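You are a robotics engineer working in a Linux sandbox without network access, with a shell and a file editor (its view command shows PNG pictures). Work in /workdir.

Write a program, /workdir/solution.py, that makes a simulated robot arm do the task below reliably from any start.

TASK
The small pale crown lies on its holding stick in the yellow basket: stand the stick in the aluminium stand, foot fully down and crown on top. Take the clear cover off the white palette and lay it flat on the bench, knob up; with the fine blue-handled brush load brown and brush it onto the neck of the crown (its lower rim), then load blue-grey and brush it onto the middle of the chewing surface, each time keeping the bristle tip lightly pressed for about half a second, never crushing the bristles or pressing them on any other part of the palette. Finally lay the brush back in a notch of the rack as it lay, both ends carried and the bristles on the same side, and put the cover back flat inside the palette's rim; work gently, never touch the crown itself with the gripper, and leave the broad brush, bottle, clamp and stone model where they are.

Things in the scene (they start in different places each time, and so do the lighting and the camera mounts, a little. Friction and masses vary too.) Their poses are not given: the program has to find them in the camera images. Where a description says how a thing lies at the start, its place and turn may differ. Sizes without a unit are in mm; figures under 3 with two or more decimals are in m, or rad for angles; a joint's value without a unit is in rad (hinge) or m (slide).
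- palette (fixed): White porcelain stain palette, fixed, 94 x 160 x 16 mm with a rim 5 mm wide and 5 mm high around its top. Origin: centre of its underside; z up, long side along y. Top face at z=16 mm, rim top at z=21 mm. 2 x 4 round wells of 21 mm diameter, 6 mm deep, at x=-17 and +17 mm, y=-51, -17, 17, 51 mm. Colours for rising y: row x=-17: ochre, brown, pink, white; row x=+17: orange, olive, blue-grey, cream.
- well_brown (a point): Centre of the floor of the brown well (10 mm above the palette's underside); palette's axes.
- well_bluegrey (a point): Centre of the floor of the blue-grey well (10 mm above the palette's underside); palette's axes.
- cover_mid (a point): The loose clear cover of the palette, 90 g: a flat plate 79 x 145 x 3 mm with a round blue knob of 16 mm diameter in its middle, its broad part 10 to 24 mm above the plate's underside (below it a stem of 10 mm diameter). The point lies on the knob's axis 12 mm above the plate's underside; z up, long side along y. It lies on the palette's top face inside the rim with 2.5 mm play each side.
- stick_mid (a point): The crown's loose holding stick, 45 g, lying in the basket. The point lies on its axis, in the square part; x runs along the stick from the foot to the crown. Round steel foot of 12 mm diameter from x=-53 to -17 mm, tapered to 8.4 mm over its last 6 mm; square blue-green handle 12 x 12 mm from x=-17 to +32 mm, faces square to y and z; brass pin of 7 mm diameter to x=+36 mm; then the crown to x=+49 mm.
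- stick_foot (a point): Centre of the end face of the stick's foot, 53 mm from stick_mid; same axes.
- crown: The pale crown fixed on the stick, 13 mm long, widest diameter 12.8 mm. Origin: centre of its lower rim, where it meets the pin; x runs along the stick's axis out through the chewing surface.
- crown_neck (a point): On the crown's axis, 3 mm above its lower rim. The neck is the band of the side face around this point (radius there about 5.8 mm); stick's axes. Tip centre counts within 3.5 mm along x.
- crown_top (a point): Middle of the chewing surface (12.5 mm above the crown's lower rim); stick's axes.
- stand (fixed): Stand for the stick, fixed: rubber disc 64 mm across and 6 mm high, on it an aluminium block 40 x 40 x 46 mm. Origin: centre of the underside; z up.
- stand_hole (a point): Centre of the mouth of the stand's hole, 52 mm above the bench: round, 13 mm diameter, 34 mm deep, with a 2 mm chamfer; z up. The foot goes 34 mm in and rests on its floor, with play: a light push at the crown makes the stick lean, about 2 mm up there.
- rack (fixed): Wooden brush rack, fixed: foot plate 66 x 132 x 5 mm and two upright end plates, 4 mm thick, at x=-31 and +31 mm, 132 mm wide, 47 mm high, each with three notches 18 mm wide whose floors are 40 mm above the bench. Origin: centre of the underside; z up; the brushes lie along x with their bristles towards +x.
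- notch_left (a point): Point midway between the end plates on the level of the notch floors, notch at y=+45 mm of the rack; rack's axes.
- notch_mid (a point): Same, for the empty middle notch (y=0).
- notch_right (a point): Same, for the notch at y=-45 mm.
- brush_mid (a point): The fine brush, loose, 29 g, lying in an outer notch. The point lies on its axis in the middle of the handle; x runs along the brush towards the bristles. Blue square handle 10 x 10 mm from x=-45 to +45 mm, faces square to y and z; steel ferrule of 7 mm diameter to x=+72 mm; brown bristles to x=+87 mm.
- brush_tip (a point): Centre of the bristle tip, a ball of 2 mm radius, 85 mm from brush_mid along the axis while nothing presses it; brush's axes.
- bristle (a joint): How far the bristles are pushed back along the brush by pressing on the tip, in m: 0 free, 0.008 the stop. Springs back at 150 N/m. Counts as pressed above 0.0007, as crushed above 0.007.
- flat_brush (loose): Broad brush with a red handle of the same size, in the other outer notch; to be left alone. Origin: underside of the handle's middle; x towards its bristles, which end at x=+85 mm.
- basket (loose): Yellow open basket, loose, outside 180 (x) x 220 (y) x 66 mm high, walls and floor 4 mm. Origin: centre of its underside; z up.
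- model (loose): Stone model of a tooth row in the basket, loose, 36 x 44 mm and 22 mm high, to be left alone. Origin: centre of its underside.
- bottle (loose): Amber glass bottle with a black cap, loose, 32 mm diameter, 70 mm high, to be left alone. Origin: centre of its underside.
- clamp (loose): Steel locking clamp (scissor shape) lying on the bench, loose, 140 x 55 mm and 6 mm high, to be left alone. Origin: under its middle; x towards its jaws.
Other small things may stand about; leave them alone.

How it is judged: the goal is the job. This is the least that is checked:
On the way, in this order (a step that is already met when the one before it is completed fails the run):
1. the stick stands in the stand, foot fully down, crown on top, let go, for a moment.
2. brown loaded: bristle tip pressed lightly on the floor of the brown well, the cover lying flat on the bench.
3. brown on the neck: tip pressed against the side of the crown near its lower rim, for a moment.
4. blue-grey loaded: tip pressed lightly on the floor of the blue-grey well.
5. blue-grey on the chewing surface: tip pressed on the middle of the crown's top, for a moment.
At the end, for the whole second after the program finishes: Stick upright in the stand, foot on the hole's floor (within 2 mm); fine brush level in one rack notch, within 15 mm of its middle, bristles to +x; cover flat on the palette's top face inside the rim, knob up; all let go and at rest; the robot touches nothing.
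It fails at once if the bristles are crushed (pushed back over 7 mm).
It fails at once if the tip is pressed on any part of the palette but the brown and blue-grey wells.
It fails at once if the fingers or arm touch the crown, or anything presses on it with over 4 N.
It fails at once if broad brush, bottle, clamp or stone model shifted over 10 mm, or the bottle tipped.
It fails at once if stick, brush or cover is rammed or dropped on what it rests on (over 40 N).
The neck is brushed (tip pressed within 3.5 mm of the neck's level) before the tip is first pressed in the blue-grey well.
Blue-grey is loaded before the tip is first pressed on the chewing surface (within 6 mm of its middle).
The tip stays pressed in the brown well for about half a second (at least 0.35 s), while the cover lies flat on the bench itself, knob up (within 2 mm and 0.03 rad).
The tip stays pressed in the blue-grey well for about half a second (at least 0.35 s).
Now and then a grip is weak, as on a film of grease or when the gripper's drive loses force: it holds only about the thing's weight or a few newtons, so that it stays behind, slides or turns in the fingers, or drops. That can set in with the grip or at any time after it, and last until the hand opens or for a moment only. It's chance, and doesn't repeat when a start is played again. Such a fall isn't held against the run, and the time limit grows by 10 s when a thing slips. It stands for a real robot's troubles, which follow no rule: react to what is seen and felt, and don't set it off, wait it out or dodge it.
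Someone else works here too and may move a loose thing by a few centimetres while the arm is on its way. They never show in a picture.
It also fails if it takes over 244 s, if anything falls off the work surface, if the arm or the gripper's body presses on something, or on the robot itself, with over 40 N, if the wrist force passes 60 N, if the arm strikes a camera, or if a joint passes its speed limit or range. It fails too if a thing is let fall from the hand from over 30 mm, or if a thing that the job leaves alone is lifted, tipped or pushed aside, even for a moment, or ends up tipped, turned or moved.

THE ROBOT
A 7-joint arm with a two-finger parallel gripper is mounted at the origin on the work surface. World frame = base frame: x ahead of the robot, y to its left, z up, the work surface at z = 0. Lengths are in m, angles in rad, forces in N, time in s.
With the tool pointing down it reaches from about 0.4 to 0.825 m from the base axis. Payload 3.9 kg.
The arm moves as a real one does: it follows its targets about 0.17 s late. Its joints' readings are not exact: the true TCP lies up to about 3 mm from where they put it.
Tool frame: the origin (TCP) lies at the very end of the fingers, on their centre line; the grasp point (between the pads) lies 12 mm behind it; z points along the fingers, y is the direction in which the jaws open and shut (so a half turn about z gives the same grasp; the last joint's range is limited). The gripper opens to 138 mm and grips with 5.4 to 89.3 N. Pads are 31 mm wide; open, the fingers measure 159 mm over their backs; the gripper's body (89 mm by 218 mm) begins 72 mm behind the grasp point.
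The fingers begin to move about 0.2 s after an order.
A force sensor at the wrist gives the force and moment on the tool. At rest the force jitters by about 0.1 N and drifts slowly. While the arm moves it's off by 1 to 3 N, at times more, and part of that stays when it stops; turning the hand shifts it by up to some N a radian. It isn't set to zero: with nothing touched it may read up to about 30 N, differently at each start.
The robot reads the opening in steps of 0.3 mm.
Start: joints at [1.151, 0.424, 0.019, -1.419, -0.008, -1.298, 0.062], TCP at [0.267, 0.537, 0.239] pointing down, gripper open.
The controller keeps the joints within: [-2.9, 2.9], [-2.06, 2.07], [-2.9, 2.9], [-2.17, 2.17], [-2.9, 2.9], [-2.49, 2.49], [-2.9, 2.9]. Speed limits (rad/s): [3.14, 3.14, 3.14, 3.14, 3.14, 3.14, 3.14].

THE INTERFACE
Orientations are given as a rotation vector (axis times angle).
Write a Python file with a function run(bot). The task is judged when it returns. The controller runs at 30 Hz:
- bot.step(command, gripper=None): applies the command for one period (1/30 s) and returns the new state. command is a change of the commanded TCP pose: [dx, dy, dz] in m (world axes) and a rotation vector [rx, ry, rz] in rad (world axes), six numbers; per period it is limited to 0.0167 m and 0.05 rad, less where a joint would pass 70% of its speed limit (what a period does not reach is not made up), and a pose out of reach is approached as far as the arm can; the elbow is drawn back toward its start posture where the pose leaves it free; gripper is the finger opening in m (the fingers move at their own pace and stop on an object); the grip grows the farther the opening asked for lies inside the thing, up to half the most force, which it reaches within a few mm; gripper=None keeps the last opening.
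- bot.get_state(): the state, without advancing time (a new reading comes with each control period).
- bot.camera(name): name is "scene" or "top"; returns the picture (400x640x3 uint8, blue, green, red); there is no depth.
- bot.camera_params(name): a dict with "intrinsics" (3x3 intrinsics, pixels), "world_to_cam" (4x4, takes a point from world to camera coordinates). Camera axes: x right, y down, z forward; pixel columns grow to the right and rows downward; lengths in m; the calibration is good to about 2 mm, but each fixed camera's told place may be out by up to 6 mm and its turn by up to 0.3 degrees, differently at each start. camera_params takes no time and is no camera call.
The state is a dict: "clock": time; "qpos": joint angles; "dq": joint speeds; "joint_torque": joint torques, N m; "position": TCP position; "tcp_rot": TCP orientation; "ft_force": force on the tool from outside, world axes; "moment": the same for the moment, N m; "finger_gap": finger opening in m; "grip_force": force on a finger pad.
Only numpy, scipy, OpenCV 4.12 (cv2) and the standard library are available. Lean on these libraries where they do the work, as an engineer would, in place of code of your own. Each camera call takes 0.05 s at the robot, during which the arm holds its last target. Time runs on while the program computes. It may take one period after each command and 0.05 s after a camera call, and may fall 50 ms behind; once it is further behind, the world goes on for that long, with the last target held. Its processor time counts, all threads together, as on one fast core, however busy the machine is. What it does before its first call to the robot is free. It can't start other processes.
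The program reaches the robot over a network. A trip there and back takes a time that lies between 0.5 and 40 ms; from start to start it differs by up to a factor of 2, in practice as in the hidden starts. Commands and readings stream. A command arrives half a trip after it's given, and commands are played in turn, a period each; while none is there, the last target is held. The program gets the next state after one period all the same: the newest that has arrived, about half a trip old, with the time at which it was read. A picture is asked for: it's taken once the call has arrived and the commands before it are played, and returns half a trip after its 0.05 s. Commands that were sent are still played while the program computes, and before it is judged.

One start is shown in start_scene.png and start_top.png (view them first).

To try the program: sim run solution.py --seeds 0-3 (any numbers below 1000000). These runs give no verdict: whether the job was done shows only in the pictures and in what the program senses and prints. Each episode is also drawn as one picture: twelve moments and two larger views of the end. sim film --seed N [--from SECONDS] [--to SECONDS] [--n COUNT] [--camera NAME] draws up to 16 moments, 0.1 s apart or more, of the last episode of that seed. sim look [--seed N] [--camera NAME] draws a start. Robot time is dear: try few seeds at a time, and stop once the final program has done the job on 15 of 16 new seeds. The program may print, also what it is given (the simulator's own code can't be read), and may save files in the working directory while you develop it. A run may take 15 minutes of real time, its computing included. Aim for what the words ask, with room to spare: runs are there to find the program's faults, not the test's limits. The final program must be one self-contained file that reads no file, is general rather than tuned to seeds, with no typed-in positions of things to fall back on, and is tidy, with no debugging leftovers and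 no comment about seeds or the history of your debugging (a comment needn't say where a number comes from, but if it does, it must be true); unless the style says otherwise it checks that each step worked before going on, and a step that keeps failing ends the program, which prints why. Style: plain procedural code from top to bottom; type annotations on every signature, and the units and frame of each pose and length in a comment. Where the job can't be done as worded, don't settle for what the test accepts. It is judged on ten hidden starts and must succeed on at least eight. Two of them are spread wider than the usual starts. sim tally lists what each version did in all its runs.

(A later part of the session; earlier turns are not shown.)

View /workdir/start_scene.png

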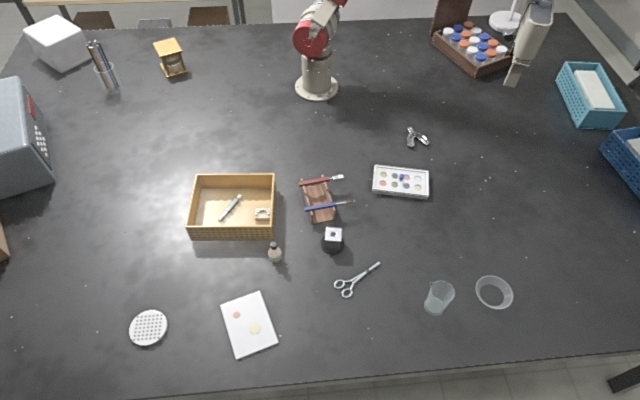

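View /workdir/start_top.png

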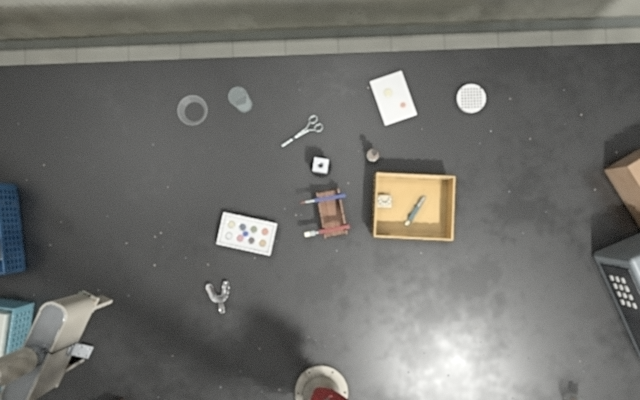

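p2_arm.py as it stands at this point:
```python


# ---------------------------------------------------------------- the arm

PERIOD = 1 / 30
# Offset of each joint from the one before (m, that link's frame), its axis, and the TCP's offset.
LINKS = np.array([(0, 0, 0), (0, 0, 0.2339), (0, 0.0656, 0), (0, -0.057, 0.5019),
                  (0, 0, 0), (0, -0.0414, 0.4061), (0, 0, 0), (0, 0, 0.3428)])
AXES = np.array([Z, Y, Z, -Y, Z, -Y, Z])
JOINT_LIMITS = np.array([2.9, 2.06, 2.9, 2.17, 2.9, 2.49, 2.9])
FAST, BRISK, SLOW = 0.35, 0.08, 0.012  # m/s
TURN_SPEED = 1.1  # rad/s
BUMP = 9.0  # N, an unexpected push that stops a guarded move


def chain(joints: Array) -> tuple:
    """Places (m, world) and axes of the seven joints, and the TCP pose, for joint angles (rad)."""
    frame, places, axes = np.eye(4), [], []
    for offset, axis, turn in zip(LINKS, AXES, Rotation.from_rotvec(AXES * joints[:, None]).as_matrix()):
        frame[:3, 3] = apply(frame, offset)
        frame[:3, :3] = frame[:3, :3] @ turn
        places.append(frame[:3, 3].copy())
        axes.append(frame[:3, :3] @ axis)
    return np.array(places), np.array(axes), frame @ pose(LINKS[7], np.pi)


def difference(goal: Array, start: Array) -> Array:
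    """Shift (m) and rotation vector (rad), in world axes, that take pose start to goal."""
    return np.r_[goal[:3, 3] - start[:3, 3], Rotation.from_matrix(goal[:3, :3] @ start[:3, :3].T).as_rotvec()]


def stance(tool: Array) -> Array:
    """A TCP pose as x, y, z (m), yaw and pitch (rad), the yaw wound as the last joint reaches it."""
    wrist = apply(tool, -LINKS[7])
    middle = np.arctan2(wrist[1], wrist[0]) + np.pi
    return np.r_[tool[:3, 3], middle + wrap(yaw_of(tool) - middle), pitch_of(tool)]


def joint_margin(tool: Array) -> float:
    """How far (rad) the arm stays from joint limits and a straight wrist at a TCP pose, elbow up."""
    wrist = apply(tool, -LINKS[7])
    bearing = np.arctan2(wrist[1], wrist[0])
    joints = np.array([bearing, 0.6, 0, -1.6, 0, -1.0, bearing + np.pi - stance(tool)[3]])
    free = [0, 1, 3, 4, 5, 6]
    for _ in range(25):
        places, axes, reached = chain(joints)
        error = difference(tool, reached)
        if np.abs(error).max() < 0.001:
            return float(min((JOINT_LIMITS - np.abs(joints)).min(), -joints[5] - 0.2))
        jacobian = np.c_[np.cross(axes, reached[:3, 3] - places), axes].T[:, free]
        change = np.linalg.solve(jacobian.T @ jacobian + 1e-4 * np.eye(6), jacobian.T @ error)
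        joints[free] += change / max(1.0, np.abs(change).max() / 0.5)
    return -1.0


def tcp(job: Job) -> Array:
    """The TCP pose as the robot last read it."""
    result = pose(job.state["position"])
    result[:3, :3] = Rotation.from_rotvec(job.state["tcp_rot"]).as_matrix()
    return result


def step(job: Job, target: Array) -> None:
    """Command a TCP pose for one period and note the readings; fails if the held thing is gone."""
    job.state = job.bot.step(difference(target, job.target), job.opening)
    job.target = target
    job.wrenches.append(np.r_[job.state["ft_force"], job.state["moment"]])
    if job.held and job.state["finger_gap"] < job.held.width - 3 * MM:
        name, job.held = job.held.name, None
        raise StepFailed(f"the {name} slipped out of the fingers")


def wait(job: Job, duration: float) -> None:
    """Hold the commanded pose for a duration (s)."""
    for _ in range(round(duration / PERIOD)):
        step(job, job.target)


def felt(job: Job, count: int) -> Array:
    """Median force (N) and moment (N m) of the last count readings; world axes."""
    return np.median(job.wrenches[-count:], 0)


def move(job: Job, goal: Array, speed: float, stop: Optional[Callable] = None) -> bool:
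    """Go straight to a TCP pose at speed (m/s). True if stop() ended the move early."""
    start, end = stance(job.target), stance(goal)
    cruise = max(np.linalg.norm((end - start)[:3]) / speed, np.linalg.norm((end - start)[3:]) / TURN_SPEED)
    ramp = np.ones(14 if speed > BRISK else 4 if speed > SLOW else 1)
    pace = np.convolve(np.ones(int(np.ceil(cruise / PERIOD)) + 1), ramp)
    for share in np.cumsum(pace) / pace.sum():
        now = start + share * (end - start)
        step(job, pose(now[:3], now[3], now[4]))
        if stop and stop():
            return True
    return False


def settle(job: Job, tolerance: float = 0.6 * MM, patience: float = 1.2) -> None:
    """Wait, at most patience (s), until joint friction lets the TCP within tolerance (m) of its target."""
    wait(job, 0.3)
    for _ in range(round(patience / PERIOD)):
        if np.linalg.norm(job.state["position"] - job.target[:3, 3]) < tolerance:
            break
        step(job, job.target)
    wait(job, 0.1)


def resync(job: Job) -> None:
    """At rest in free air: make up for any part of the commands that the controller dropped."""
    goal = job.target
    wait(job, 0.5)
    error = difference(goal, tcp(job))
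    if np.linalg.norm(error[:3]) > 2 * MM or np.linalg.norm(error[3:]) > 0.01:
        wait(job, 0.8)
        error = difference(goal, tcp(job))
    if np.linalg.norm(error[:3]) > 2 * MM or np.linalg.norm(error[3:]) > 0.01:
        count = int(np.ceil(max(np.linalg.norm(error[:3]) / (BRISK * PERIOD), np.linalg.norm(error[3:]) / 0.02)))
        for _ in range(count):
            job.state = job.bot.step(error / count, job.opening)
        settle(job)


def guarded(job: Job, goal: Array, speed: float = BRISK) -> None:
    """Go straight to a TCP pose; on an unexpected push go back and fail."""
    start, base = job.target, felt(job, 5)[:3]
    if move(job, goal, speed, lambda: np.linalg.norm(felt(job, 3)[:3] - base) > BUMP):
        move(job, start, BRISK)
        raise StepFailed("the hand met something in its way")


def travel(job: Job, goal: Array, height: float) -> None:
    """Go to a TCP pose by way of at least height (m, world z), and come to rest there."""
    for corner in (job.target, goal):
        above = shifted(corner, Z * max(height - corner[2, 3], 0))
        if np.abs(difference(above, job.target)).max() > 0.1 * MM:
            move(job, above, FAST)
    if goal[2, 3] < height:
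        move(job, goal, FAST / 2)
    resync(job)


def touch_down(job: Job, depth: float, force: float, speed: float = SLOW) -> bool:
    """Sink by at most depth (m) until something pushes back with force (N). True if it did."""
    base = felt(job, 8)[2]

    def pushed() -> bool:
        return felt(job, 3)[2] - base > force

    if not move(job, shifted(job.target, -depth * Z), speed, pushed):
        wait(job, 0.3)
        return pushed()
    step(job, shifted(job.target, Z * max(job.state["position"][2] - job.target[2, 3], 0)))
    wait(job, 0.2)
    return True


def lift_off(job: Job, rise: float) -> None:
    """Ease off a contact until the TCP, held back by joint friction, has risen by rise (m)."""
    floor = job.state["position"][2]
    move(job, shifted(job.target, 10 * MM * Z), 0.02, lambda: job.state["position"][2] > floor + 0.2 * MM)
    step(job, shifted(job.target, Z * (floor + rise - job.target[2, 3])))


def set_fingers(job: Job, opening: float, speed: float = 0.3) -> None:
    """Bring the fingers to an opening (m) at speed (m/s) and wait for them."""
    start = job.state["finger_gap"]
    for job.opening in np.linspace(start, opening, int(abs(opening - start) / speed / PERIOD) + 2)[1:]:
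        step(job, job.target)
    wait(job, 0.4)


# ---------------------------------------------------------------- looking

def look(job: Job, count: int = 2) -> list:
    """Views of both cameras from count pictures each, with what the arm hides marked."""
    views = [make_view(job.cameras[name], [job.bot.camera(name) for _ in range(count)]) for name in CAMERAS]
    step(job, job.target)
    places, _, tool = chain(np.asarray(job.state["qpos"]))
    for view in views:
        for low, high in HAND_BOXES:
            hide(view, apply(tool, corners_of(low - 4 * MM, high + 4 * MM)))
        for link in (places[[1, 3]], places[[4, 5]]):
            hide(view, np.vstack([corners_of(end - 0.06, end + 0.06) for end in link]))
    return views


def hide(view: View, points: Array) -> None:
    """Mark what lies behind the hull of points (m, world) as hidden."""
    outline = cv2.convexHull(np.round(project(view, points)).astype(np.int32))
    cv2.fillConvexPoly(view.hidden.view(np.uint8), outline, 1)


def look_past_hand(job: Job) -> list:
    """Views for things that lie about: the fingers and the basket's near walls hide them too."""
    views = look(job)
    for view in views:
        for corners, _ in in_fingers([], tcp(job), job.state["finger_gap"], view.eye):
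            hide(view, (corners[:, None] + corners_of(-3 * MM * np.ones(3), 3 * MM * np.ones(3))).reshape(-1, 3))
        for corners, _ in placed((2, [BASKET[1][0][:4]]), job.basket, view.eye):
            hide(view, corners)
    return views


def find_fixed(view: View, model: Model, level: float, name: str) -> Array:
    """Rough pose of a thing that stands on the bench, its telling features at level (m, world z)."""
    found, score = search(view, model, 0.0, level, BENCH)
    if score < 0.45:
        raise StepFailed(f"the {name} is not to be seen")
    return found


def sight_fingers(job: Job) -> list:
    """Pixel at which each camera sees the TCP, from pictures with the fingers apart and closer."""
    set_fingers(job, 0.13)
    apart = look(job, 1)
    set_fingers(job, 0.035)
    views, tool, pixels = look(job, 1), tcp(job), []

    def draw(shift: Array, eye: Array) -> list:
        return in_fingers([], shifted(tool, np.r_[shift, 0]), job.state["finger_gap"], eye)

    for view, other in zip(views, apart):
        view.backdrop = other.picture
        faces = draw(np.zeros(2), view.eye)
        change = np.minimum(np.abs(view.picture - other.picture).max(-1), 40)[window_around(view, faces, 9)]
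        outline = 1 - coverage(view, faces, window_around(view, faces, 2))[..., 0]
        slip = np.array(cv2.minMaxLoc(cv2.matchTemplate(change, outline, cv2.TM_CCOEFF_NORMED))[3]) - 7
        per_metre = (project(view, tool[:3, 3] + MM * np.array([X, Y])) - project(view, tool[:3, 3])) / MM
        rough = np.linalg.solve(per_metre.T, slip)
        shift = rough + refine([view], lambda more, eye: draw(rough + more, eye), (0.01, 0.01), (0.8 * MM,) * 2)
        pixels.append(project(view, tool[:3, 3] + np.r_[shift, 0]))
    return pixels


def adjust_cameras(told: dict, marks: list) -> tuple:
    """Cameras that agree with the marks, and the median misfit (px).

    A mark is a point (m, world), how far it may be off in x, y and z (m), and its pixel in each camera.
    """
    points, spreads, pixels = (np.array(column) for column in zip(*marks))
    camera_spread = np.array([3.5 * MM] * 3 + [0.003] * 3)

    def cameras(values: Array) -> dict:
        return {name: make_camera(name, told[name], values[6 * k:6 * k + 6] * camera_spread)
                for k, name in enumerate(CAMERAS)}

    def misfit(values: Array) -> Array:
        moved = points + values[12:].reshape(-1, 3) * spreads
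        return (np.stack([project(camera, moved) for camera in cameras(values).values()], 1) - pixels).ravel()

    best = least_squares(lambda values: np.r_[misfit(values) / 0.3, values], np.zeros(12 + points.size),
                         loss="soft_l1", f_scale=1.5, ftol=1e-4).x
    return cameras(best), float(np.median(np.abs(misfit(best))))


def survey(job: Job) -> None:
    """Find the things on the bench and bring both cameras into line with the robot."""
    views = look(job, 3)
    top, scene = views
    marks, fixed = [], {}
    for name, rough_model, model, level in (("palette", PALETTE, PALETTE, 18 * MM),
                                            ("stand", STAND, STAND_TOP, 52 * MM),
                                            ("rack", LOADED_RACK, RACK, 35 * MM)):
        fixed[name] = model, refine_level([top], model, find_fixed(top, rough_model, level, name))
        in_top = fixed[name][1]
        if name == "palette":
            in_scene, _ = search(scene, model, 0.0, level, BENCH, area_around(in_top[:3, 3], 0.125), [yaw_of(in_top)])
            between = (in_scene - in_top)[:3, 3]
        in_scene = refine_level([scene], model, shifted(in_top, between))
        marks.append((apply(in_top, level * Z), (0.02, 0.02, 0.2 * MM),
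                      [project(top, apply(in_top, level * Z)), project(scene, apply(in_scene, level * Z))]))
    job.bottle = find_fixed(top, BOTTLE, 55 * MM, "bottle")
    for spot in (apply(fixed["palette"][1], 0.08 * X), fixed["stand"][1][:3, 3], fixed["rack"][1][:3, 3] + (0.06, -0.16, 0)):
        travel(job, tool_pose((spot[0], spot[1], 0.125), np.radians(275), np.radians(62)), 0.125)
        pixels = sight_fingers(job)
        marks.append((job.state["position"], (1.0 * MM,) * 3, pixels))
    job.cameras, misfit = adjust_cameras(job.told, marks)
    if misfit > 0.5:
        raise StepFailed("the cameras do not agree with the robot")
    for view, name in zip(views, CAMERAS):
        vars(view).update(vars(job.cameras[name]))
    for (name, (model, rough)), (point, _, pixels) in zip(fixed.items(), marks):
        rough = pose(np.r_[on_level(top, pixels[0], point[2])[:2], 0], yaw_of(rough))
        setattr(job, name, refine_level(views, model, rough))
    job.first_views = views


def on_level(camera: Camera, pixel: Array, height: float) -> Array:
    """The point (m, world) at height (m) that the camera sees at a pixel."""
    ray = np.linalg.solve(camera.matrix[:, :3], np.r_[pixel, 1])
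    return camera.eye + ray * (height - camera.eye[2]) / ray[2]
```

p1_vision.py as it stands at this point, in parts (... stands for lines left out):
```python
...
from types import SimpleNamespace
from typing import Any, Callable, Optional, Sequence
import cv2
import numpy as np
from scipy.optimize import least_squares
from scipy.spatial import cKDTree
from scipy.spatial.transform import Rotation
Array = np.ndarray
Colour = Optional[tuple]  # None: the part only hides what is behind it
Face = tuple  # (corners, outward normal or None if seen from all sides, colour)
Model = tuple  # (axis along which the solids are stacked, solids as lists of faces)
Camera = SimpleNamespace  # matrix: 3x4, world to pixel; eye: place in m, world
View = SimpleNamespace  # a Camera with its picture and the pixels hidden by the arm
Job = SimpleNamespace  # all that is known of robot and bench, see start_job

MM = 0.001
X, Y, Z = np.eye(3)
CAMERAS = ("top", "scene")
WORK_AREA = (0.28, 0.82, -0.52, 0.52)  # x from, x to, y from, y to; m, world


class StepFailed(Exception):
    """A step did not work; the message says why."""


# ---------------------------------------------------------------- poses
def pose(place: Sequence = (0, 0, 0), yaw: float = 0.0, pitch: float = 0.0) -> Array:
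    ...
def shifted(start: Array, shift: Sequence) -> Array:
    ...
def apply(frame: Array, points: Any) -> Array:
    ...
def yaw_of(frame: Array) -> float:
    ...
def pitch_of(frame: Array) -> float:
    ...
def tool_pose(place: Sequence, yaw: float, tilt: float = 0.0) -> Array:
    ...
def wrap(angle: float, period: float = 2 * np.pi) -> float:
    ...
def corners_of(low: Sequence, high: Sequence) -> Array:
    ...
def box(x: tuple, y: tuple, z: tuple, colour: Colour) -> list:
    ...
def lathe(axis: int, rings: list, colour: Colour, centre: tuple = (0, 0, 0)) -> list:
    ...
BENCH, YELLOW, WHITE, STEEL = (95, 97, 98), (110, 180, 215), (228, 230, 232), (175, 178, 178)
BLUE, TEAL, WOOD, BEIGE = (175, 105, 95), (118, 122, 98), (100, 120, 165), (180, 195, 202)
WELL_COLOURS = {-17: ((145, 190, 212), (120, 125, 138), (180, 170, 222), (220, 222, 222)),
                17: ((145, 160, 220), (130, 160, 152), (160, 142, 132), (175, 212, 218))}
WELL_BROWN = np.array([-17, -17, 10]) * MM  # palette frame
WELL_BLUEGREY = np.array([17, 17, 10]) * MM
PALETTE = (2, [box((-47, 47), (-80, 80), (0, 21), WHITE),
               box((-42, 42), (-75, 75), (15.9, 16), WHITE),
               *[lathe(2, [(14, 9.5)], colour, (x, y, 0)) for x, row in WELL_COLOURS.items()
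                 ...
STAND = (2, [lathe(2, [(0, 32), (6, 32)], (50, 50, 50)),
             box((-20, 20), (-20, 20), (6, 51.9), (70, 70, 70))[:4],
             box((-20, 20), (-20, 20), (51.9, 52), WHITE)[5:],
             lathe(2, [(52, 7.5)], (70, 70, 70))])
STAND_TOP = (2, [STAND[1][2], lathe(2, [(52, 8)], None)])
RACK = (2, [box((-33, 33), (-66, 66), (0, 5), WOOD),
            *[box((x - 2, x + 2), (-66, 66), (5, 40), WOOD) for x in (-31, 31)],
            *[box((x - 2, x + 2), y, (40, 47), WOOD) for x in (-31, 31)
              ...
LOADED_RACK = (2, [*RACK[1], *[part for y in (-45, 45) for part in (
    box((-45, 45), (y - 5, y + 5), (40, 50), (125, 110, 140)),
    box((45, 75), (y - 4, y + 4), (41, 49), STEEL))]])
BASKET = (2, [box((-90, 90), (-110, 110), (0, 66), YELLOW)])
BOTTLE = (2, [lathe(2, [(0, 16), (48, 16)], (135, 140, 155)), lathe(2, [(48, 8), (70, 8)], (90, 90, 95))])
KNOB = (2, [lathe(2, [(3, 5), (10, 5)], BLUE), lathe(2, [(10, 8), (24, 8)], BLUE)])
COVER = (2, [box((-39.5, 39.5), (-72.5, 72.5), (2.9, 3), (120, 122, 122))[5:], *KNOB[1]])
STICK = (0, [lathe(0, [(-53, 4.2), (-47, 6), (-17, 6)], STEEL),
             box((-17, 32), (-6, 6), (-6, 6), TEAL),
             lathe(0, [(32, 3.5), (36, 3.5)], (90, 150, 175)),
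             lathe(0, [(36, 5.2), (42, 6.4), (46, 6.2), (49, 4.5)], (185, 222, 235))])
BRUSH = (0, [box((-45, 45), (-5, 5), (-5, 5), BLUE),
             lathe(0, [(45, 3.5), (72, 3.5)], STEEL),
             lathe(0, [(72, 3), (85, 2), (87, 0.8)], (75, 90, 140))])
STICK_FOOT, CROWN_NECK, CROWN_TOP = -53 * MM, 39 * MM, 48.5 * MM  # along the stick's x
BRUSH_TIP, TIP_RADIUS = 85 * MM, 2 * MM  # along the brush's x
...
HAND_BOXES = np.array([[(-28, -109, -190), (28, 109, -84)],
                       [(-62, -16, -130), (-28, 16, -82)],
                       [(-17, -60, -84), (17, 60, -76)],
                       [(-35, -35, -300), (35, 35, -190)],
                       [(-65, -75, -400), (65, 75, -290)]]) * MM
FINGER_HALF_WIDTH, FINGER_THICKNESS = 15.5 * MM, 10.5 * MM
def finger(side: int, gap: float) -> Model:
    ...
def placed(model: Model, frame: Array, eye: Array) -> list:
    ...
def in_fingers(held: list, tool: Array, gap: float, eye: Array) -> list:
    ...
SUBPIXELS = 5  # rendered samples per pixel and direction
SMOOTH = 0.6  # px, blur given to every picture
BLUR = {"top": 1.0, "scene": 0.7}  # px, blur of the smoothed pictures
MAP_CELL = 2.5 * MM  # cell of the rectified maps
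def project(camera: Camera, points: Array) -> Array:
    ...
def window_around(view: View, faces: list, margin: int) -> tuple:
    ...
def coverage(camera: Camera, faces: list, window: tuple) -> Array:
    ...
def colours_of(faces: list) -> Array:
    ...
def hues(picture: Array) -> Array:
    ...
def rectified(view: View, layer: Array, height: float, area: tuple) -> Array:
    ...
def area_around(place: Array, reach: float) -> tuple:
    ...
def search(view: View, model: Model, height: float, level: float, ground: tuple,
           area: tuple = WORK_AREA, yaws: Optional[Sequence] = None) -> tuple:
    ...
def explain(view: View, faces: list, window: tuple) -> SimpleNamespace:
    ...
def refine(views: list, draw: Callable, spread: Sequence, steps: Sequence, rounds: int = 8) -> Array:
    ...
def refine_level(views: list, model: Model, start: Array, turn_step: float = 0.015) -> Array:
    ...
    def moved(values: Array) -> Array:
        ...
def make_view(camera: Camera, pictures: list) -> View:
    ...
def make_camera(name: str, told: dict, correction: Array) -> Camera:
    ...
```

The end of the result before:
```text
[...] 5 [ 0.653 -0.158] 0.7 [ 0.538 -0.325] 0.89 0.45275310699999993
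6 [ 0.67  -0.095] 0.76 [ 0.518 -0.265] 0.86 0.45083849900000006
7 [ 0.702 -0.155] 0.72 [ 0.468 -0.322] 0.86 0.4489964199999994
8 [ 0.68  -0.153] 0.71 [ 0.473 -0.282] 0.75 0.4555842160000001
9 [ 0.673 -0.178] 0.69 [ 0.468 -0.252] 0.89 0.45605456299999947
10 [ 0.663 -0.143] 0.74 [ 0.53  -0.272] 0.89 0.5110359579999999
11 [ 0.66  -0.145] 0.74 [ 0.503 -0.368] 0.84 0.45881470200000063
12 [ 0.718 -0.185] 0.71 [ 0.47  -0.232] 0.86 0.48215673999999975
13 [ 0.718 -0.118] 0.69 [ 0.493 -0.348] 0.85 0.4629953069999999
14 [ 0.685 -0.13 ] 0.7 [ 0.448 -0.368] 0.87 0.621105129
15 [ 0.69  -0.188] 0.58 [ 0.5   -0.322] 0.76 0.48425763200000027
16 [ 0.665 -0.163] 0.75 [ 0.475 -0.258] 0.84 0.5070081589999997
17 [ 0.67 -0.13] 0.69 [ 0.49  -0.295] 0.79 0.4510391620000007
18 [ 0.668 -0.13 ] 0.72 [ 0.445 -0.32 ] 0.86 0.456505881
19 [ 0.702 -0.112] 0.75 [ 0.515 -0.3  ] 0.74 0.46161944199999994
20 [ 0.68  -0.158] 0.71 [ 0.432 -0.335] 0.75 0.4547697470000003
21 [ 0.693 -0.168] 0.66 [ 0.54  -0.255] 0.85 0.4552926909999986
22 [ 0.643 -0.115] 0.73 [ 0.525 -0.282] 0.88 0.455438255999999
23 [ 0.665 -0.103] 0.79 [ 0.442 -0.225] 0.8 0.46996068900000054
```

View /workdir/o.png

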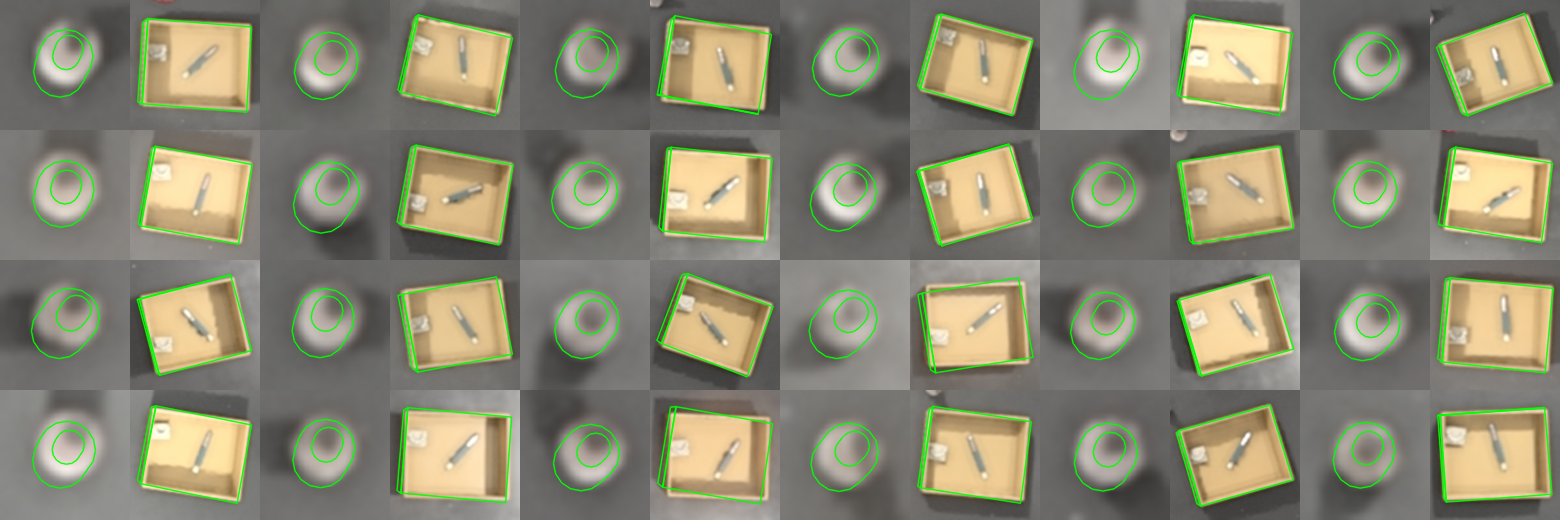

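```bash
cd /workdir; python3 - <<'E'
s=open('p2_arm.py').read()
s=s.replace('''    job.bottle = find_fixed(top, BOTTLE, 55 * MM, "bottle")
    for spot in (apply(fixed["palette"][1], 0.08 * X), fixed["stand"][1][:3, 3], fixed["rack"][1][:3, 3] + (0.06, -0.16, 0)):
        travel(job, tool_pose((spot[0], spot[1], 0.125), np.radians(275), np.radians(62)), 0.125)
''','''    job.bottle = search(top, BOTTLE, 0.0, 55 * MM, BENCH, yaws=[0.0])[0]
    for x, y, yaw in SIGHTING_SPOTS:
        travel(job, tool_pose((x, y, 0.125), np.radians(yaw), np.radians(60)), 0.125)
''')
s=s.replace('''    job.first_views = views
''','''    job.basket = find_basket(top)
    job.first_views = views
''')
s=s.replace('''def sight_fingers''','''def find_basket(top: View) -> Array:
    """Pose of the basket, from the outline of its yellow rim."""
    blue, green, red = np.moveaxis(rectified(top, top.picture, 66 * MM, BENCH_AREA), -1, 0)
    yellow = ((green - blue > 0.14 * green) & (red > green)).astype(np.uint8)
    outlines = cv2.findContours(cv2.morphologyEx(yellow, cv2.MORPH_OPEN, np.ones((2, 2))),
                                cv2.RETR_EXTERNAL, cv2.CHAIN_APPROX_NONE)[0]
    if not outlines:
        raise StepFailed("the basket is not to be seen")
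    corners = cv2.boxPoints(cv2.minAreaRect(max(outlines, key=cv2.contourArea)))[:, ::-1] * MAP_CELL
    short = min(corners[1] - corners[0], corners[2] - corners[1], key=np.linalg.norm)
    return pose(np.r_[corners.mean(0) + BENCH_AREA[::2], 0], np.arctan2(short[1], short[0]))


def sight_fingers''')
s=s.replace('''# ---------------------------------------------------------------- looking
''','''# ---------------------------------------------------------------- looking

# Where the fingers are shown to both cameras: x, y (m, world) and the hand's yaw (degrees).
SIGHTING_SPOTS = ((0.50, 0.26, 275), (0.67, 0.04, 275), (0.53, -0.16, 255))

''')
open('p2_arm.py','w').write(s)
s=open('p1_vision.py').read()
s=s.replace('''WORK_AREA = (0.28, 0.82, -0.52, 0.52)  # x from, x to, y from, y to; m, world
''','''WORK_AREA = (0.28, 0.84, -0.54, 0.54)  # x from, x to, y from, y to; m, world
BENCH_AREA = (0.22, 0.90, -0.62, 0.62)
''')
open('p1_vision.py','w').write(s)
E
cat > p3_task.py <<'E'


# ---------------------------------------------------------------- the loose things

# width: across the jaws (m); middle: of the handle, along the thing's x (m); colour: of the handle.
THE_STICK = SimpleNamespace(name="stick", model=STICK, width=12 * MM, middle=7.5 * MM)
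THE_BRUSH = SimpleNamespace(name="brush", model=BRUSH, width=10 * MM, middle=0.0)
THE_COVER = SimpleNamespace(name="cover", model=KNOB, width=16 * MM)
Thing = SimpleNamespace

HOLE_MOUTH, HOLE_FLOOR = 52 * MM, 18 * MM  # world z
BASKET_FLOOR, PALETTE_FACE, NOTCH_FLOOR = 4 * MM, 16 * MM, 40 * MM  # world z
UPRIGHT = -np.pi / 2  # pitch of the standing stick


def standing_stick(job: Job) -> Array:
    """Pose of the stick when it stands straight in the stand."""
    return pose(job.stand[:3, 3] + (HOLE_FLOOR - STICK_FOOT) * Z, 0.0, UPRIGHT)


def in_basket(job: Job, place: Array) -> bool:
    """Whether a place (m, world) lies within the basket's walls."""
    return bool((np.abs(apply(np.linalg.inv(job.basket), place)[:2]) < (0.09, 0.11)).all())


def contrast(views: list, faces_for: Callable) -> float:
    """How much of the views' difference from the background the placed faces account for."""
    total = 0.0
    for view in views:
        faces = faces_for(view.eye)
        window = window_around(view, faces, 5)
        fit = explain(view, faces, window)
        before = np.linalg.norm(view.picture[window][fit.used] - fit.ground, axis=1)
        total += float((before - np.linalg.norm(fit.error, axis=1)).sum())
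    return total


def find_rod(job: Job, views: list, thing: Thing) -> Array:
    """Pose of the stick or the brush where it lies: in the basket, in the rack or on the bench."""
    beds = [(BASKET_FLOOR, YELLOW, area_around(job.basket[:3, 3], 0.17)),
            (0.0, BENCH, WORK_AREA)]
    if thing is THE_BRUSH:
        beds = [(NOTCH_FLOOR, BENCH, area_around(job.rack[:3, 3], 0.15))] + beds[::-1]
    for bed, ground, area in beds:
        height = bed + thing.width / 2
        rough, score = search(views[0], thing.model, height, height + 2 * MM, ground, area)
        if score > 0.45:
            turned = rough @ pose(2 * thing.middle * X, np.pi)
            both = [refine_level(views[:1], thing.model, start) for start in (rough, turned)]
            found = max(both, key=lambda frame: contrast(views, lambda eye: placed(thing.model, frame, eye)))
            return refine_level(views[:1], thing.model, found)
    raise StepFailed(f"the {thing.name} is not to be seen")


def find_knob(views: list, bed: float, near: Array, reach: float) -> Array:
    """Place (m, world) of the cover lying at height bed (m), within reach (m) of a place."""
    rough, score = search(views[0], KNOB, bed, bed + 22 * MM, BENCH if bed == 0 else WHITE,
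                          area_around(near, reach), [0.0])
    if score < 0.45:
        raise StepFailed("the cover's knob is not to be seen")
    return refine_level(views, KNOB, rough)[:3, 3]


def has_moved(before: list, after: list, model: Model, frame: Array) -> bool:
    """Whether the colours round a model at pose frame differ between two sets of views."""
    likeness, weight = 0.0, 0
    for old, new in zip(before, after):
        faces = placed(model, frame, new.eye)
        window = window_around(new, faces, 4)
        body = coverage(new, faces, window)[..., 0] < 0.5
        visible = ~old.hidden[window] & ~new.hidden[window]
        if (body & visible).sum() < 0.4 * body.sum():
            continue
        used = visible & (cv2.dilate(body.view(np.uint8), np.ones((7, 7))) > 0)
        tints = [picture[window][used] / (picture[window][used].sum(1, keepdims=True) + 30)
                 for picture in (old.picture, new.picture)]
        first, second = (np.diff(tint - tint.mean(0), axis=1).ravel() for tint in tints)
        likeness += used.sum() * np.corrcoef(first, second)[0, 1]
        weight += used.sum()
    return likeness < 0.6 * weight


def inspect(job: Job) -> Array:
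    """Measure how the held rod sits in the fingers; returns true minus read TCP place (m, world)."""
    views, tool, thing, grip = look(job), tcp(job), job.held, job.grip
    pivot = apply(np.linalg.inv(grip), -8 * MM * Z)[0] * X

    def regripped(values: Array) -> Array:
        return grip @ pose(pivot + (values[3], 0, values[4]), 0.0, values[5]) @ pose(-pivot)

    def draw(values: Array, eye: Array) -> list:
        hand = shifted(tool, values[:3])
        return in_fingers(placed(thing.model, hand @ regripped(values), eye), hand, thing.width, eye)

    steps = [0.8 * MM] * 5 + [0.015]
    values = refine(views, draw, [1.5 * MM] * 3 + [3 * MM, 2 * MM, 0.05], steps)
    job.grip = regripped(values)
    return values[:3]


# ---------------------------------------------------------------- choosing hand poses

def lattice(frame: Array, x: tuple, y: tuple, z: tuple) -> Array:
    """Points (m, world) about 5 mm apart filling a box given in mm in a frame."""
    axes = [np.linspace(low, high, int((high - low) / 5) + 2) for low, high in (x, y, z)]
    return apply(frame, np.stack(np.meshgrid(*axes), -1).reshape(-1, 3) * MM)


def obstacles(job: Job) -> Array:
    """Points (m, world) on the things that the hand must keep clear of."""
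    parts = [lattice(job.stand, (-20, 20), (-20, 20), (50, 52)),
             lattice(job.bottle, (-18, 18), (-18, 18), (66, 70)),
             *[lattice(job.rack, (x - 2, x + 2), (-66, 66), (45, 47)) for x in (-31, 31)],
             *[lattice(job.basket, (x - 2, x + 2), (-110, 110), (64, 66)) for x in (-88, 88)],
             *[lattice(job.basket, (-90, 90), (y - 2, y + 2), (64, 66)) for y in (-108, 108)],
             lattice(job.palette, (-47, 47), (-80, 80), (15, 16)),
             lattice(job.broad_brush, (-45, 85), (-7, 7), (3, 5))]
    if job.crown is not None:
        parts.append(lattice(pose(job.stand[:3, 3]), (-11, 11), (-11, 11), (60, 124)))
    return np.vstack(parts)


def clearance(tool: Array, opening: float, points: Array) -> float:
    """Least distance (m) from the hand at a TCP pose to points and bench; the fingers' counts threefold."""
    local = apply(np.linalg.inv(tool), points)
    half = opening / 2 + FINGER_THICKNESS
    fingers = np.array([(-FINGER_HALF_WIDTH, -half, -0.076), (FINGER_HALF_WIDTH, half, 0)])

    def distance(low: Array, high: Array) -> float:
        return float(np.linalg.norm(np.maximum(np.maximum(low - local, local - high), 0), axis=1).min())

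    lowest = min(apply(tool, corners_of(low, high))[:, 2].min() for low, high in HAND_BOXES)
    return min(3 * distance(*fingers), lowest, *(distance(low, high) for low, high in HAND_BOXES))


def best_option(job: Job, options: list, opening: float, purpose: str) -> tuple:
    """Of options (penalty, TCP pose, ...) the one that best combines room, reach and a low penalty."""
    points, best, best_cost = obstacles(job), None, 6.0
    for option in sorted(options, key=lambda option: option[0]):
        if option[0] >= best_cost:
            break
        cost = option[0] + 6 * max(1 - clearance(option[1], opening, points) / (13 * MM), 0) ** 2
        if cost < best_cost:
            cost += 2 * max(1 - joint_margin(option[1]) / 0.08, 0) ** 2
        if cost < best_cost:
            best, best_cost = option, cost
    if best is None:
        raise StepFailed(f"there is no room to {purpose}")
    return best


def rod_grasps(rod: Array, tilts: dict, places: dict, depth: float) -> list:
    """Options for taking a rod at a pose, the fingers' low corner depth (m) below its axis.

    tilts (degrees, towards the rod's +x) and places (mm along it) map to their penalties.
    """
    options = []
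    for tilt, tilt_penalty in tilts.items():
        rise = FINGER_HALF_WIDTH * abs(np.sin(np.radians(tilt))) - depth
        for place, place_penalty in places.items():
            tool = rod @ tool_pose((place * MM, 0, rise), 0.0, np.radians(tilt))
            options += [(tilt_penalty + place_penalty, tool), (tilt_penalty + place_penalty + 1.5, tool @ pose(yaw=np.pi))]
    return options


# ---------------------------------------------------------------- taking and leaving

def safe_height(job: Job) -> float:
    """TCP height (m, world z) at which the hand and what it holds pass over everything."""
    return (0.125 if job.crown is None else 0.165) + (0.06 if job.held else 0.0)


def step_aside(job: Job) -> list:
    """Take the hand out of the cameras' way and look."""
    travel(job, tool_pose((0.27, 0.52, 0.2), np.radians(225)), 0.2)
    return look_past_hand(job)


def take(job: Job, thing: Thing, frame: Array, seen: list, tool: Array, opening: float, feel_floor: bool) -> None:
    """Grip a thing, seen at pose frame, with the TCP at pose tool; fails if it was moved meanwhile."""
    job.opening = opening
    travel(job, shifted(tool, 0.085 * Z), safe_height(job))
    for rise in (0.03, 5 * MM if feel_floor else 0.0):
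        if has_moved(seen, look_past_hand(job), thing.model, frame):
            raise StepFailed(f"the {thing.name} was moved")
        guarded(job, shifted(tool, rise * Z), BRISK if rise > 0.01 else 0.04)
        settle(job, patience=0.0 if rise > 0.01 else 0.8)
    if feel_floor:
        if touch_down(job, 10 * MM, 1.5, 0.008):
            lift_off(job, 1 * MM)
    set_fingers(job, thing.width - 6 * MM, 0.06)
    if abs(job.state["finger_gap"] - thing.width) > 2 * MM:
        set_fingers(job, opening, 0.1)
        raise StepFailed(f"the fingers missed the {thing.name}")
    job.held = thing
    actual = tcp(job)
    job.grip = np.linalg.inv(shifted(tool, actual[:3, 3] - tool[:3, 3] if not feel_floor else 0 * Z)) @ frame
    job.grip[1, 3] = 0.0
    move(job, shifted(job.target, 0.03 * Z), 0.05)


def let_go(job: Job, opening: float, away: Array) -> None:
    """Open the fingers gently to opening (m) and draw the hand away (m, world)."""
    job.held = None
    set_fingers(job, opening, 0.05)
    move(job, shifted(job.target, away), BRISK)


def holding(job: Job, frame: Array) -> Array:
    """The TCP pose that puts the held thing at pose frame."""
    return frame @ np.linalg.inv(job.grip)


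def line_up(job: Job, plan: Callable, standoff: Array) -> Array:
    """Bring the held rod to standoff (m, world) from its goal and measure it there.

    plan() gives the TCP pose for the goal from the present grip. Returns that pose as it has
    to be commanded.
    """
    for _ in range(3):
        tool = plan()
        travel(job, shifted(tool, standoff), safe_height(job))
        settle(job, patience=0.3)
        before = job.grip
        error = inspect(job)
        goal = holding(job, tool @ before)
        if np.linalg.norm(difference(goal, tool)[3:]) < 0.12:
            return shifted(goal, -error)
    raise StepFailed(f"the {job.held.name} keeps turning in the fingers")


# ---------------------------------------------------------------- the stick

def take_stick(job: Job, views: list) -> None:
    """Take the stick by its handle, the hand leaning over the crown's end."""
    job.basket = find_basket(views[0])
    stick = find_rod(job, views, THE_STICK)
    options = rod_grasps(stick, {-15: 0, -11: 0.3, -7: 0.8, 0: 1.6}, {3: 0, 6: 0.3}, 5 * MM)
    tool = best_option(job, options, 0.036, "take the stick")[1]
    take(job, THE_STICK, stick, views, tool, 0.036, True)


def insert_stick(job: Job) -> None:
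    """Turn the held stick upright, push it down the stand's hole and let go."""
    def plan() -> Array:
        seat = standing_stick(job)[:3, 3]
        options = [(abs(yaw - 290) / 50, holding(job, pose(seat, np.radians(yaw), UPRIGHT))) for yaw in range(110, 470, 10)]
        return best_option(job, options, 0.04, "stand the stick")[1]

    depth = HOLE_MOUTH - HOLE_FLOOR
    seated = line_up(job, plan, (depth + 0.025) * Z + 0.012 * Y)
    move(job, shifted(seated, (depth + 0.008) * Z), 0.04)
    settle(job)
    start = felt(job, 8)
    touch_down(job, depth + 0.008 + 3 * MM, 6.0, 0.015)
    short = job.state["position"][2] - seated[2, 3]
    if short > 4 * MM:
        move(job, shifted(seated, (depth + 0.025) * Z), 0.04)
        raise StepFailed("the stick did not go down the hole")
    lift_off(job, 0.3 * MM)
    back = -job.target[:3, 2] * (1, 1, 0)
    let_go(job, 0.045, 0.05 * back / np.linalg.norm(back) + 0.012 * Z)


def find_crown(job: Job, views: list) -> Array:
    """Pose of the stick as it leans in the stand; fails if it does not stand there."""
    straight = pose(standing_stick(job)[:3, 3], job.stick_yaw, UPRIGHT)
    foot = apply(straight, STICK_FOOT * X)

    def leaning(values: Array) -> Array:
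        turn = np.eye(4)
        turn[:3, :3] = Rotation.from_rotvec((values[0], values[1], 0)).as_matrix()
        return pose(foot + values[2] * Z) @ turn @ pose(-foot) @ straight

    values = refine(views, lambda values, eye: placed(STAND, job.stand, eye) + placed(VISIBLE_STICK, leaning(values), eye),
                    (0.02, 0.02, 1 * MM), (0.008, 0.008, 1 * MM))
    return leaning(values)


def stand_stick(job: Job) -> None:
    """Stand the stick in the stand, from wherever it is now."""
    if not job.held:
        take_stick(job, job.first_views or step_aside(job))
    insert_stick(job)
    job.stick_yaw = yaw_of(job.target)
    job.crown = standing_stick(job)
    move(job, shifted(job.target, 0.1 * Z), FAST)
    wait(job, 0.3)
    job.crown = find_crown(job, look_past_hand(job))


VISIBLE_STICK = (0, STICK[1][1:])


# ---------------------------------------------------------------- the cover

def free_spot(job: Job, views: list) -> Array:
    """A pose for the cover on bare bench near the palette, turned like the palette."""
    busy = False
    for view in views:
        chart = cv2.GaussianBlur(rectified(view, view.picture, 0.0, BENCH_AREA), (0, 0), 0.8)
        edges = np.hypot(cv2.Sobel(chart, -1, 1, 0), cv2.Sobel(chart, -1, 0, 1)).max(-1) / 8 > 5
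        labels, stats = cv2.connectedComponentsWithStats(edges.view(np.uint8))[1:3]
        busy |= edges & (stats[:, cv2.CC_STAT_AREA] > 45)[labels]
    room = cv2.distanceTransform((~busy).view(np.uint8), cv2.DIST_L2, 5) * MAP_CELL
    outline = lattice(pose(yaw=yaw_of(job.palette)), (-40, 40), (-73, 73), (0, 0))[::2, :2]
    best, best_cost = None, np.inf
    for x in np.arange(0.32, 0.74, 0.01):
        for y in np.arange(0.05, 0.52, 0.01):
            away = np.linalg.norm((x, y) - job.palette[:2, 3])
            if 0.47 < np.hypot(x, y) < 0.76 and away > 0.1:
                margin = room[tuple(np.round((outline + (x, y) - BENCH_AREA[::2]) / MAP_CELL).astype(int).T)].min()
                cost = away - 6 * min(margin, 0.05)
                if margin > 0.012 and cost < best_cost:
                    best, best_cost = pose((x, y, 0), yaw_of(job.palette)), cost
    if best is None:
        raise StepFailed("there is no bare bench for the cover")
    return best


def take_cover(job: Job, cover: Array, views: list) -> None:
    """Take the cover, seen at a pose, by its knob."""
    options = [(abs(yaw - 160) / 60, tool_pose(apply(cover, 8 * MM * Z), np.radians(yaw))) for yaw in range(100, 290, 15)]
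    take(job, THE_COVER, cover, views, best_option(job, options, 0.045, "take the cover")[1], 0.045, False)


def uncover(job: Job) -> None:
    """Take the cover off the palette and lay it on the bench."""
    views = job.start_views
    spot = free_spot(job, views)
    cover = pose(find_knob(views, PALETTE_FACE, job.palette[:3, 3], 0.03), yaw_of(job.palette))
    take_cover(job, cover, views)
    tool = holding(job, spot)
    travel(job, shifted(tool, 0.02 * Z), 0.09)
    if not touch_down(job, 0.026, 2.5):
        raise StepFailed("the cover did not meet the bench")
    lift_off(job, 0.2 * MM)
    let_go(job, 0.045, 0.04 * Z)
    job.cover = spot


def recover(job: Job) -> None:
    """Put the cover back inside the palette's rim."""
    views = look_past_hand(job)
    cover = pose(find_knob(views, 0.0, job.cover[:3, 3], 0.08), yaw_of(job.cover))
    take_cover(job, cover, views)
    tool = holding(job, shifted(job.palette, PALETTE_FACE * Z))
    travel(job, shifted(tool, 0.02 * Z), 0.09)
    settle(job)
    if not touch_down(job, 0.026, 2.5):
        raise StepFailed("the cover did not meet the palette")
    short = job.state["position"][2] - tool[2, 3]
    lift_off(job, 0.2 * MM)
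    let_go(job, 0.045, 0.04 * Z)
    step_aside(job)


# ---------------------------------------------------------------- the brush

TOUCH_MOMENT = 0.018  # N m at the wrist, about 1 mm of the bristles' travel
PRESS_SPEED = 0.006  # m/s


def take_brush(job: Job, views: list) -> None:
    """Take the fine brush by its handle, the fingers slanting towards the bristles."""
    brush = find_rod(job, views, THE_BRUSH)
    tilts = {40: 0, 46: 0.1, 33: 0.2, 52: 0.4, 25: 0.6, 15: 1.2, 5: 1.8}
    options = rod_grasps(brush, tilts, {15: 0, 9: 0.2, 3: 0.5, -3: 0.9}, 12 * MM)
    take(job, THE_BRUSH, brush, views, best_option(job, options, 0.034, "take the brush")[1], 0.034, False)


def dab(job: Job, spot: Callable, dips: dict, slack: float, name: str) -> None:
    """Press the bristle tip lightly on a spot for about half a second.

    spot(heading) is where the tip's centre is (m, world) when it just touches, for a brush
    pointing that way (rad). dips (degrees below level) map to their penalties. The spot may
    give way or be misjudged by slack (m).
    """
    def aimed(heading: float, dip: float) -> Array:
        return holding(job, pose(spot(heading), heading, dip) @ pose(-BRUSH_TIP * X))

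    def plan() -> Array:
        options = [(penalty + abs(heading - 95) / 60, aimed(np.radians(heading), np.radians(dip)))
                   for dip, penalty in dips.items() for heading in range(-85, 275, 15)]
        return best_option(job, options, THE_BRUSH.width, f"reach {name}")[1]

    brush = plan() @ job.grip
    along = (brush @ pose(pitch=-0.2))[:3, 0]
    touching = line_up(job, plan, -0.022 * along + 0.008 * brush[:3, 1] + 0.008 * Z)
    along = (touching @ job.grip @ pose(pitch=-0.2))[:3, 0]
    move(job, shifted(touching, -0.011 * along), 0.03)
    settle(job)
    base = felt(job, 10)[3:]

    def pressed(count: int = 5) -> bool:
        return np.linalg.norm(felt(job, count)[3:] - base) > TOUCH_MOMENT

    deepest = shifted(touching, (slack + 2 * MM) * along)
    met = move(job, deepest, PRESS_SPEED, pressed)
    if met:
        depth = (job.state["position"] - touching[:3, 3]) @ along
        move(job, shifted(touching, (depth + 1.8 * MM) * along), SLOW)
    wait(job, 0.45)
    held = pressed(12)
    move(job, shifted(touching, -0.025 * along), 0.05)
    if not held:
        raise StepFailed(f"the bristles were not felt on {name}")


def load(job: Job, well: Array, name: str) -> None:
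    """Press the tip on the floor of a well (m, palette frame)."""
    dab(job, lambda heading: apply(job.palette, well + TIP_RADIUS * Z), {75: 0, 65: 0.5, 55: 1.2}, 2.5 * MM, name)


def stain_neck(job: Job) -> None:
    """Press the tip on the side of the crown, at its neck."""
    def spot(heading: float) -> Array:
        return apply(job.crown, CROWN_NECK * X) - (5.8 * MM + TIP_RADIUS) * pose(yaw=heading)[:3, 0]

    dab(job, spot, {12: 0, 25: 1.0}, 6 * MM, "the crown's neck")


def stain_top(job: Job) -> None:
    """Press the tip on the middle of the chewing surface."""
    dab(job, lambda heading: apply(job.crown, (CROWN_TOP + TIP_RADIUS) * X), {75: 0, 65: 0.5, 55: 1.2}, 2.5 * MM, "the crown's top")


def rack_brush(job: Job) -> None:
    """Lay the held brush in a notch of the rack and let go."""
    def plan() -> Array:
        options = [(penalty, holding(job, job.rack @ pose((0, y, NOTCH_FLOOR + THE_BRUSH.width / 2))))
                   for y, penalty in ((job.notch, 0.0), (0.0, 0.5))]
        return best_option(job, options, 0.03, "lay the brush down")[1]

    lying = line_up(job, plan, 0.04 * Z + 0.01 * X)
    move(job, shifted(lying, 0.014 * Z), 0.05)
    settle(job)
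    touch_down(job, 0.018, 2.0)
    if job.state["position"][2] - lying[2, 3] > 3.5 * MM:
        move(job, shifted(lying, 0.04 * Z), 0.05)
        raise StepFailed("the brush did not go into the notch")
    lift_off(job, 0.2 * MM)
    let_go(job, 0.03, 0.04 * Z)


# ---------------------------------------------------------------- the job

def start_job(bot: Any) -> Job:
    """The record that all steps share."""
    told = {name: bot.camera_params(name) for name in CAMERAS}
    job = Job(bot=bot, state=bot.get_state(), wrenches=[], opening=0.13, told=told,
              cameras={name: make_camera(name, told[name], np.zeros(6)) for name in CAMERAS},
              held=None,  # the Thing in the fingers
              grip=np.eye(4),  # its pose in the tool frame
              crown=None)  # pose of the stick once it stands
    job.target = tcp(job)  # the commanded TCP pose
    return job


def run(bot: Any) -> None:
    """Do the whole job, or print why it had to be given up."""
    job = start_job(bot)
    try:
        survey(job)
        job.start_views = job.first_views
        brush = find_rod(job, job.first_views, THE_BRUSH)
        if brush[:3, 0] @ job.rack[:3, 0] < 0:
            job.rack = job.rack @ pose(yaw=np.pi)
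        job.notch = 45 * MM * np.sign(apply(np.linalg.inv(job.rack), brush[:3, 3])[1])
        job.broad_brush = job.rack @ pose((0, -job.notch, 45 * MM))
        stand_stick(job)
        uncover(job)
        take_brush(job, job.start_views)
        load(job, WELL_BROWN, "the brown well")
        stain_neck(job)
        load(job, WELL_BLUEGREY, "the blue-grey well")
        stain_top(job)
        rack_brush(job)
        move(job, shifted(job.target, 0.1 * Z), FAST)
        recover(job)
    except StepFailed as reason:
        print(f"Stopped: {reason}")
E
cat > devhead.py <<'E'


# ======== development wrapper
def _dev():
    import pickle,time,sys,traceback,functools,copy
    G=globals();LOG=dict(steps=[],pics=[],events=[],looks=[]);B=[None]
    np.set_printoptions(precision=1,suppress=True,linewidth=200)
    class Bot:
        def __init__(s,b): s.b=b
        def step(s,c,g=None):
            st=s.b.step(c,g);B[0]=st;j=J[0];LOG['steps'].append(dict(st,cmd=j.target[:3,3]+c[:3],held=j.held.name if j.held else ''));return st
        def camera(s,n): return s.b.camera(n)
        def camera_params(s,n): return s.b.camera_params(n)
        def get_state(s): return s.b.get_state()
    J=[None];now=lambda:B[0]['clock'] if B[0] else 0
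    def note(*a):
        print('%6.1f'%now(),*a);LOG['events'].append((now(),' '.join(map(str,a))))
    G['note']=note
    def fp(T): return '(%s y%.1f p%.1f)'%(T[:3,3]*1e3,np.degrees(yaw_of(T)),np.degrees(wrap(pitch_of(T))))
    def hook(name,after=None,before=None):
        if name not in G: return
        f=G[name]
        def w(*a,**k):
            pre=before(*a,**k) if before else None
            try: r=f(*a,**k)
            except StepFailed as e:
                if not getattr(e,'seen',0): note('!!',name,e);e.seen=1
                raise
            if after: after(r,pre,*a,**k)
            return r
        G[name]=w
    hook('start_job',lambda r,p,*a:J.__setitem__(0,r))
    def snap(j): return {k:copy.copy(v) for k,v in vars(j).items() if k not in('bot','wrenches') and 'views' not in k and k!='held' and k!='seen'}|dict(held=j.held.name if j.held else None)
    hook('look',lambda r,p,j,*a:LOG['looks'].append(dict(t=now(),job=snap(j),pics=[v.picture.round().astype('u1') for v in r],hidden=[np.packbits(v.hidden) for v in r])))
    exec(open_hooks,G,dict(hook=hook,note=note,fp=fp,J=J))
    real=G['run']
    def run(bot):
        try: real(Bot(bot))
        except Exception: traceback.print_exc(file=sys.stdout)
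        note('end')
        name='/workdir/data/run_%d.pkl'%time.time_ns();pickle.dump(LOG,open(name,'wb'));print(name)
    G['run']=run
open_hooks='''
def _h(hook,note,fp,J):
    hook('adjust_cameras',lambda r,p,*a:note('calib misfit %.2f'%r[1]))
    hook('survey',lambda r,p,j:note('pal',fp(j.palette),'stand',fp(j.stand),'rack',fp(j.rack),'basket',fp(j.basket)))
    hook('find_rod',lambda r,p,j,v,t,*a:note('found',t.name,fp(r)))
    hook('find_knob',lambda r,p,*a:note('knob',r*1e3))
    hook('find_cover',lambda r,p,*a:note('cover',fp(r)))
    hook('find_crown',lambda r,p,j,*a:note('crown off',(apply(r,CROWN_TOP*X)-apply(standing_stick(j),CROWN_TOP*X))*1e3))
    hook('has_moved',lambda r,p,*a:r and note('MOVED'))
    hook('inspect',lambda r,p,j:note('inspect err',r*1e3,'grip change',fp(np.linalg.inv(p)@j.grip)),lambda j:j.grip)
    hook('best_option',lambda r,p,j,o,op,pur:(r[0]>.25) and note(pur,'pen %.1f'%r[0],fp(r[1]),'clear %.0f margin %.2f'%(1e3*clearance(r[1],op,obstacles(j)),joint_margin(r[1]))))
    hook('touch_down',lambda r,p,j,*a:note('touch',r,j.state['position']*1e3,'F',felt(j,3)[:3]-p),lambda j,*a:felt(j,8)[:3])
    hook('take',lambda r,p,j,*a:note('took',j.held.name,'gap %.1f force %.0f'%(j.state['finger_gap']*1e3,j.state['grip_force'])))
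    for n in('step','guarded','line_up','dab','insert_stick','rack_brush','uncover','recover'): hook(n)
_h(hook,note,fp,J)
'''
_dev()
E
cat > go.sh <<'E'
#!/bin/bash
cd /workdir; cat p1_vision.py p2_arm.py p3_task.py > lib.py; cat lib.py devhead.py > dev.py
sim run dev.py --seeds $1 > last.log; python3 - <<'P'
import re,os
t=open('last.log').read()
for blk in re.split(r'(?m)^(?=seed \d+: )',t):
    m=re.match(r'seed (\d+):',blk);n=re.search(r'/workdir/data/run_\d+.pkl',blk)
    if m: open(f'data/log{m[1]}.txt','w').write(blk)
    if m and n: os.rename(n[0],f'data/r{m[1]}.pkl')
P
cat last.log
E
chmod +x go.sh; python3 - <<'E'
s=open('/workdir/p3_task.py').read()
s=s.replace("    if short > 4 * MM:","    note('insert short %.1f'%(short*1e3)) #DEV\n    if short > 4 * MM:")
s=s.replace("    held = pressed(12)\n","    held = pressed(12)\n    note('dab',name,met,'onset %.1f'%(depth*1e3 if met else 99),'now %.1f'%((job.state['position']-touching[:3,3])@along*1e3),'M',(felt(job,12)[3:]-base)*1e3) #DEV\n")
s=s.replace("    short = job.state[\"position\"][2] - tool[2, 3]\n","    short = job.state[\"position\"][2] - tool[2, 3]\n    note('cover short %.1f'%(short*1e3)) #DEV\n")
open('/workdir/p3_task.py','w').write(s)
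E
time ./go.sh 2
```

```text
seed 2: ran (39.25 s, 2.32 s of it while the program computed)
  peaks (forces smoothed over 0.04 s; joint_speed as a share of its limit): {'wrist_N': 8.96, 'joint_speed': 0.23}
  printed:
      15.2 calib misfit 0.09
      15.2 pal ([469.3 214.7   0. ] y-13.9 p0.0) stand ([704.2  13.1   0. ] y65.4 p0.0) rack ([477.8 -12.8   0. ] y-86.9 p0.0) basket ([ 550.3 -256.2    0. ] y176.3 p0.0)
      15.2 found brush ([520.9 -11.7  45. ] y92.0 p0.0)
      15.2 found stick ([ 538.4 -293.9   10. ] y-164.5 p0.0)
      15.2 take the stick pen 0.3 ([ 535.5 -294.7    8. ] y-164.5 p-169.0) clear 11 margin 0.41
      23.7 touch True [ 536.4 -294.     7.8] F [-2.   1.2  7.1]
      25.8 took stick gap 11.8 force 45
      31.5 inspect err [-0.8  0.1  0.2] grip change ([3.1 0.  0. ] y-0.0 p0.8)
      36.4 touch True [706.7  12.5  75.4] F [-2.3  2.1  6.3]
      36.4 insert short 4.6
      37.9 !! insert_stick the stick did not go down the hole
    Stopped: the stick did not go down the hole
      37.9 end
    /workdir/data/run_1799222280116311158.pkl
seed 2 drawn, picture: /workdir/pics/film_26_2.png
1 run

real	1m14.428s
user	0m0.081s
sys	0m0.019s
```

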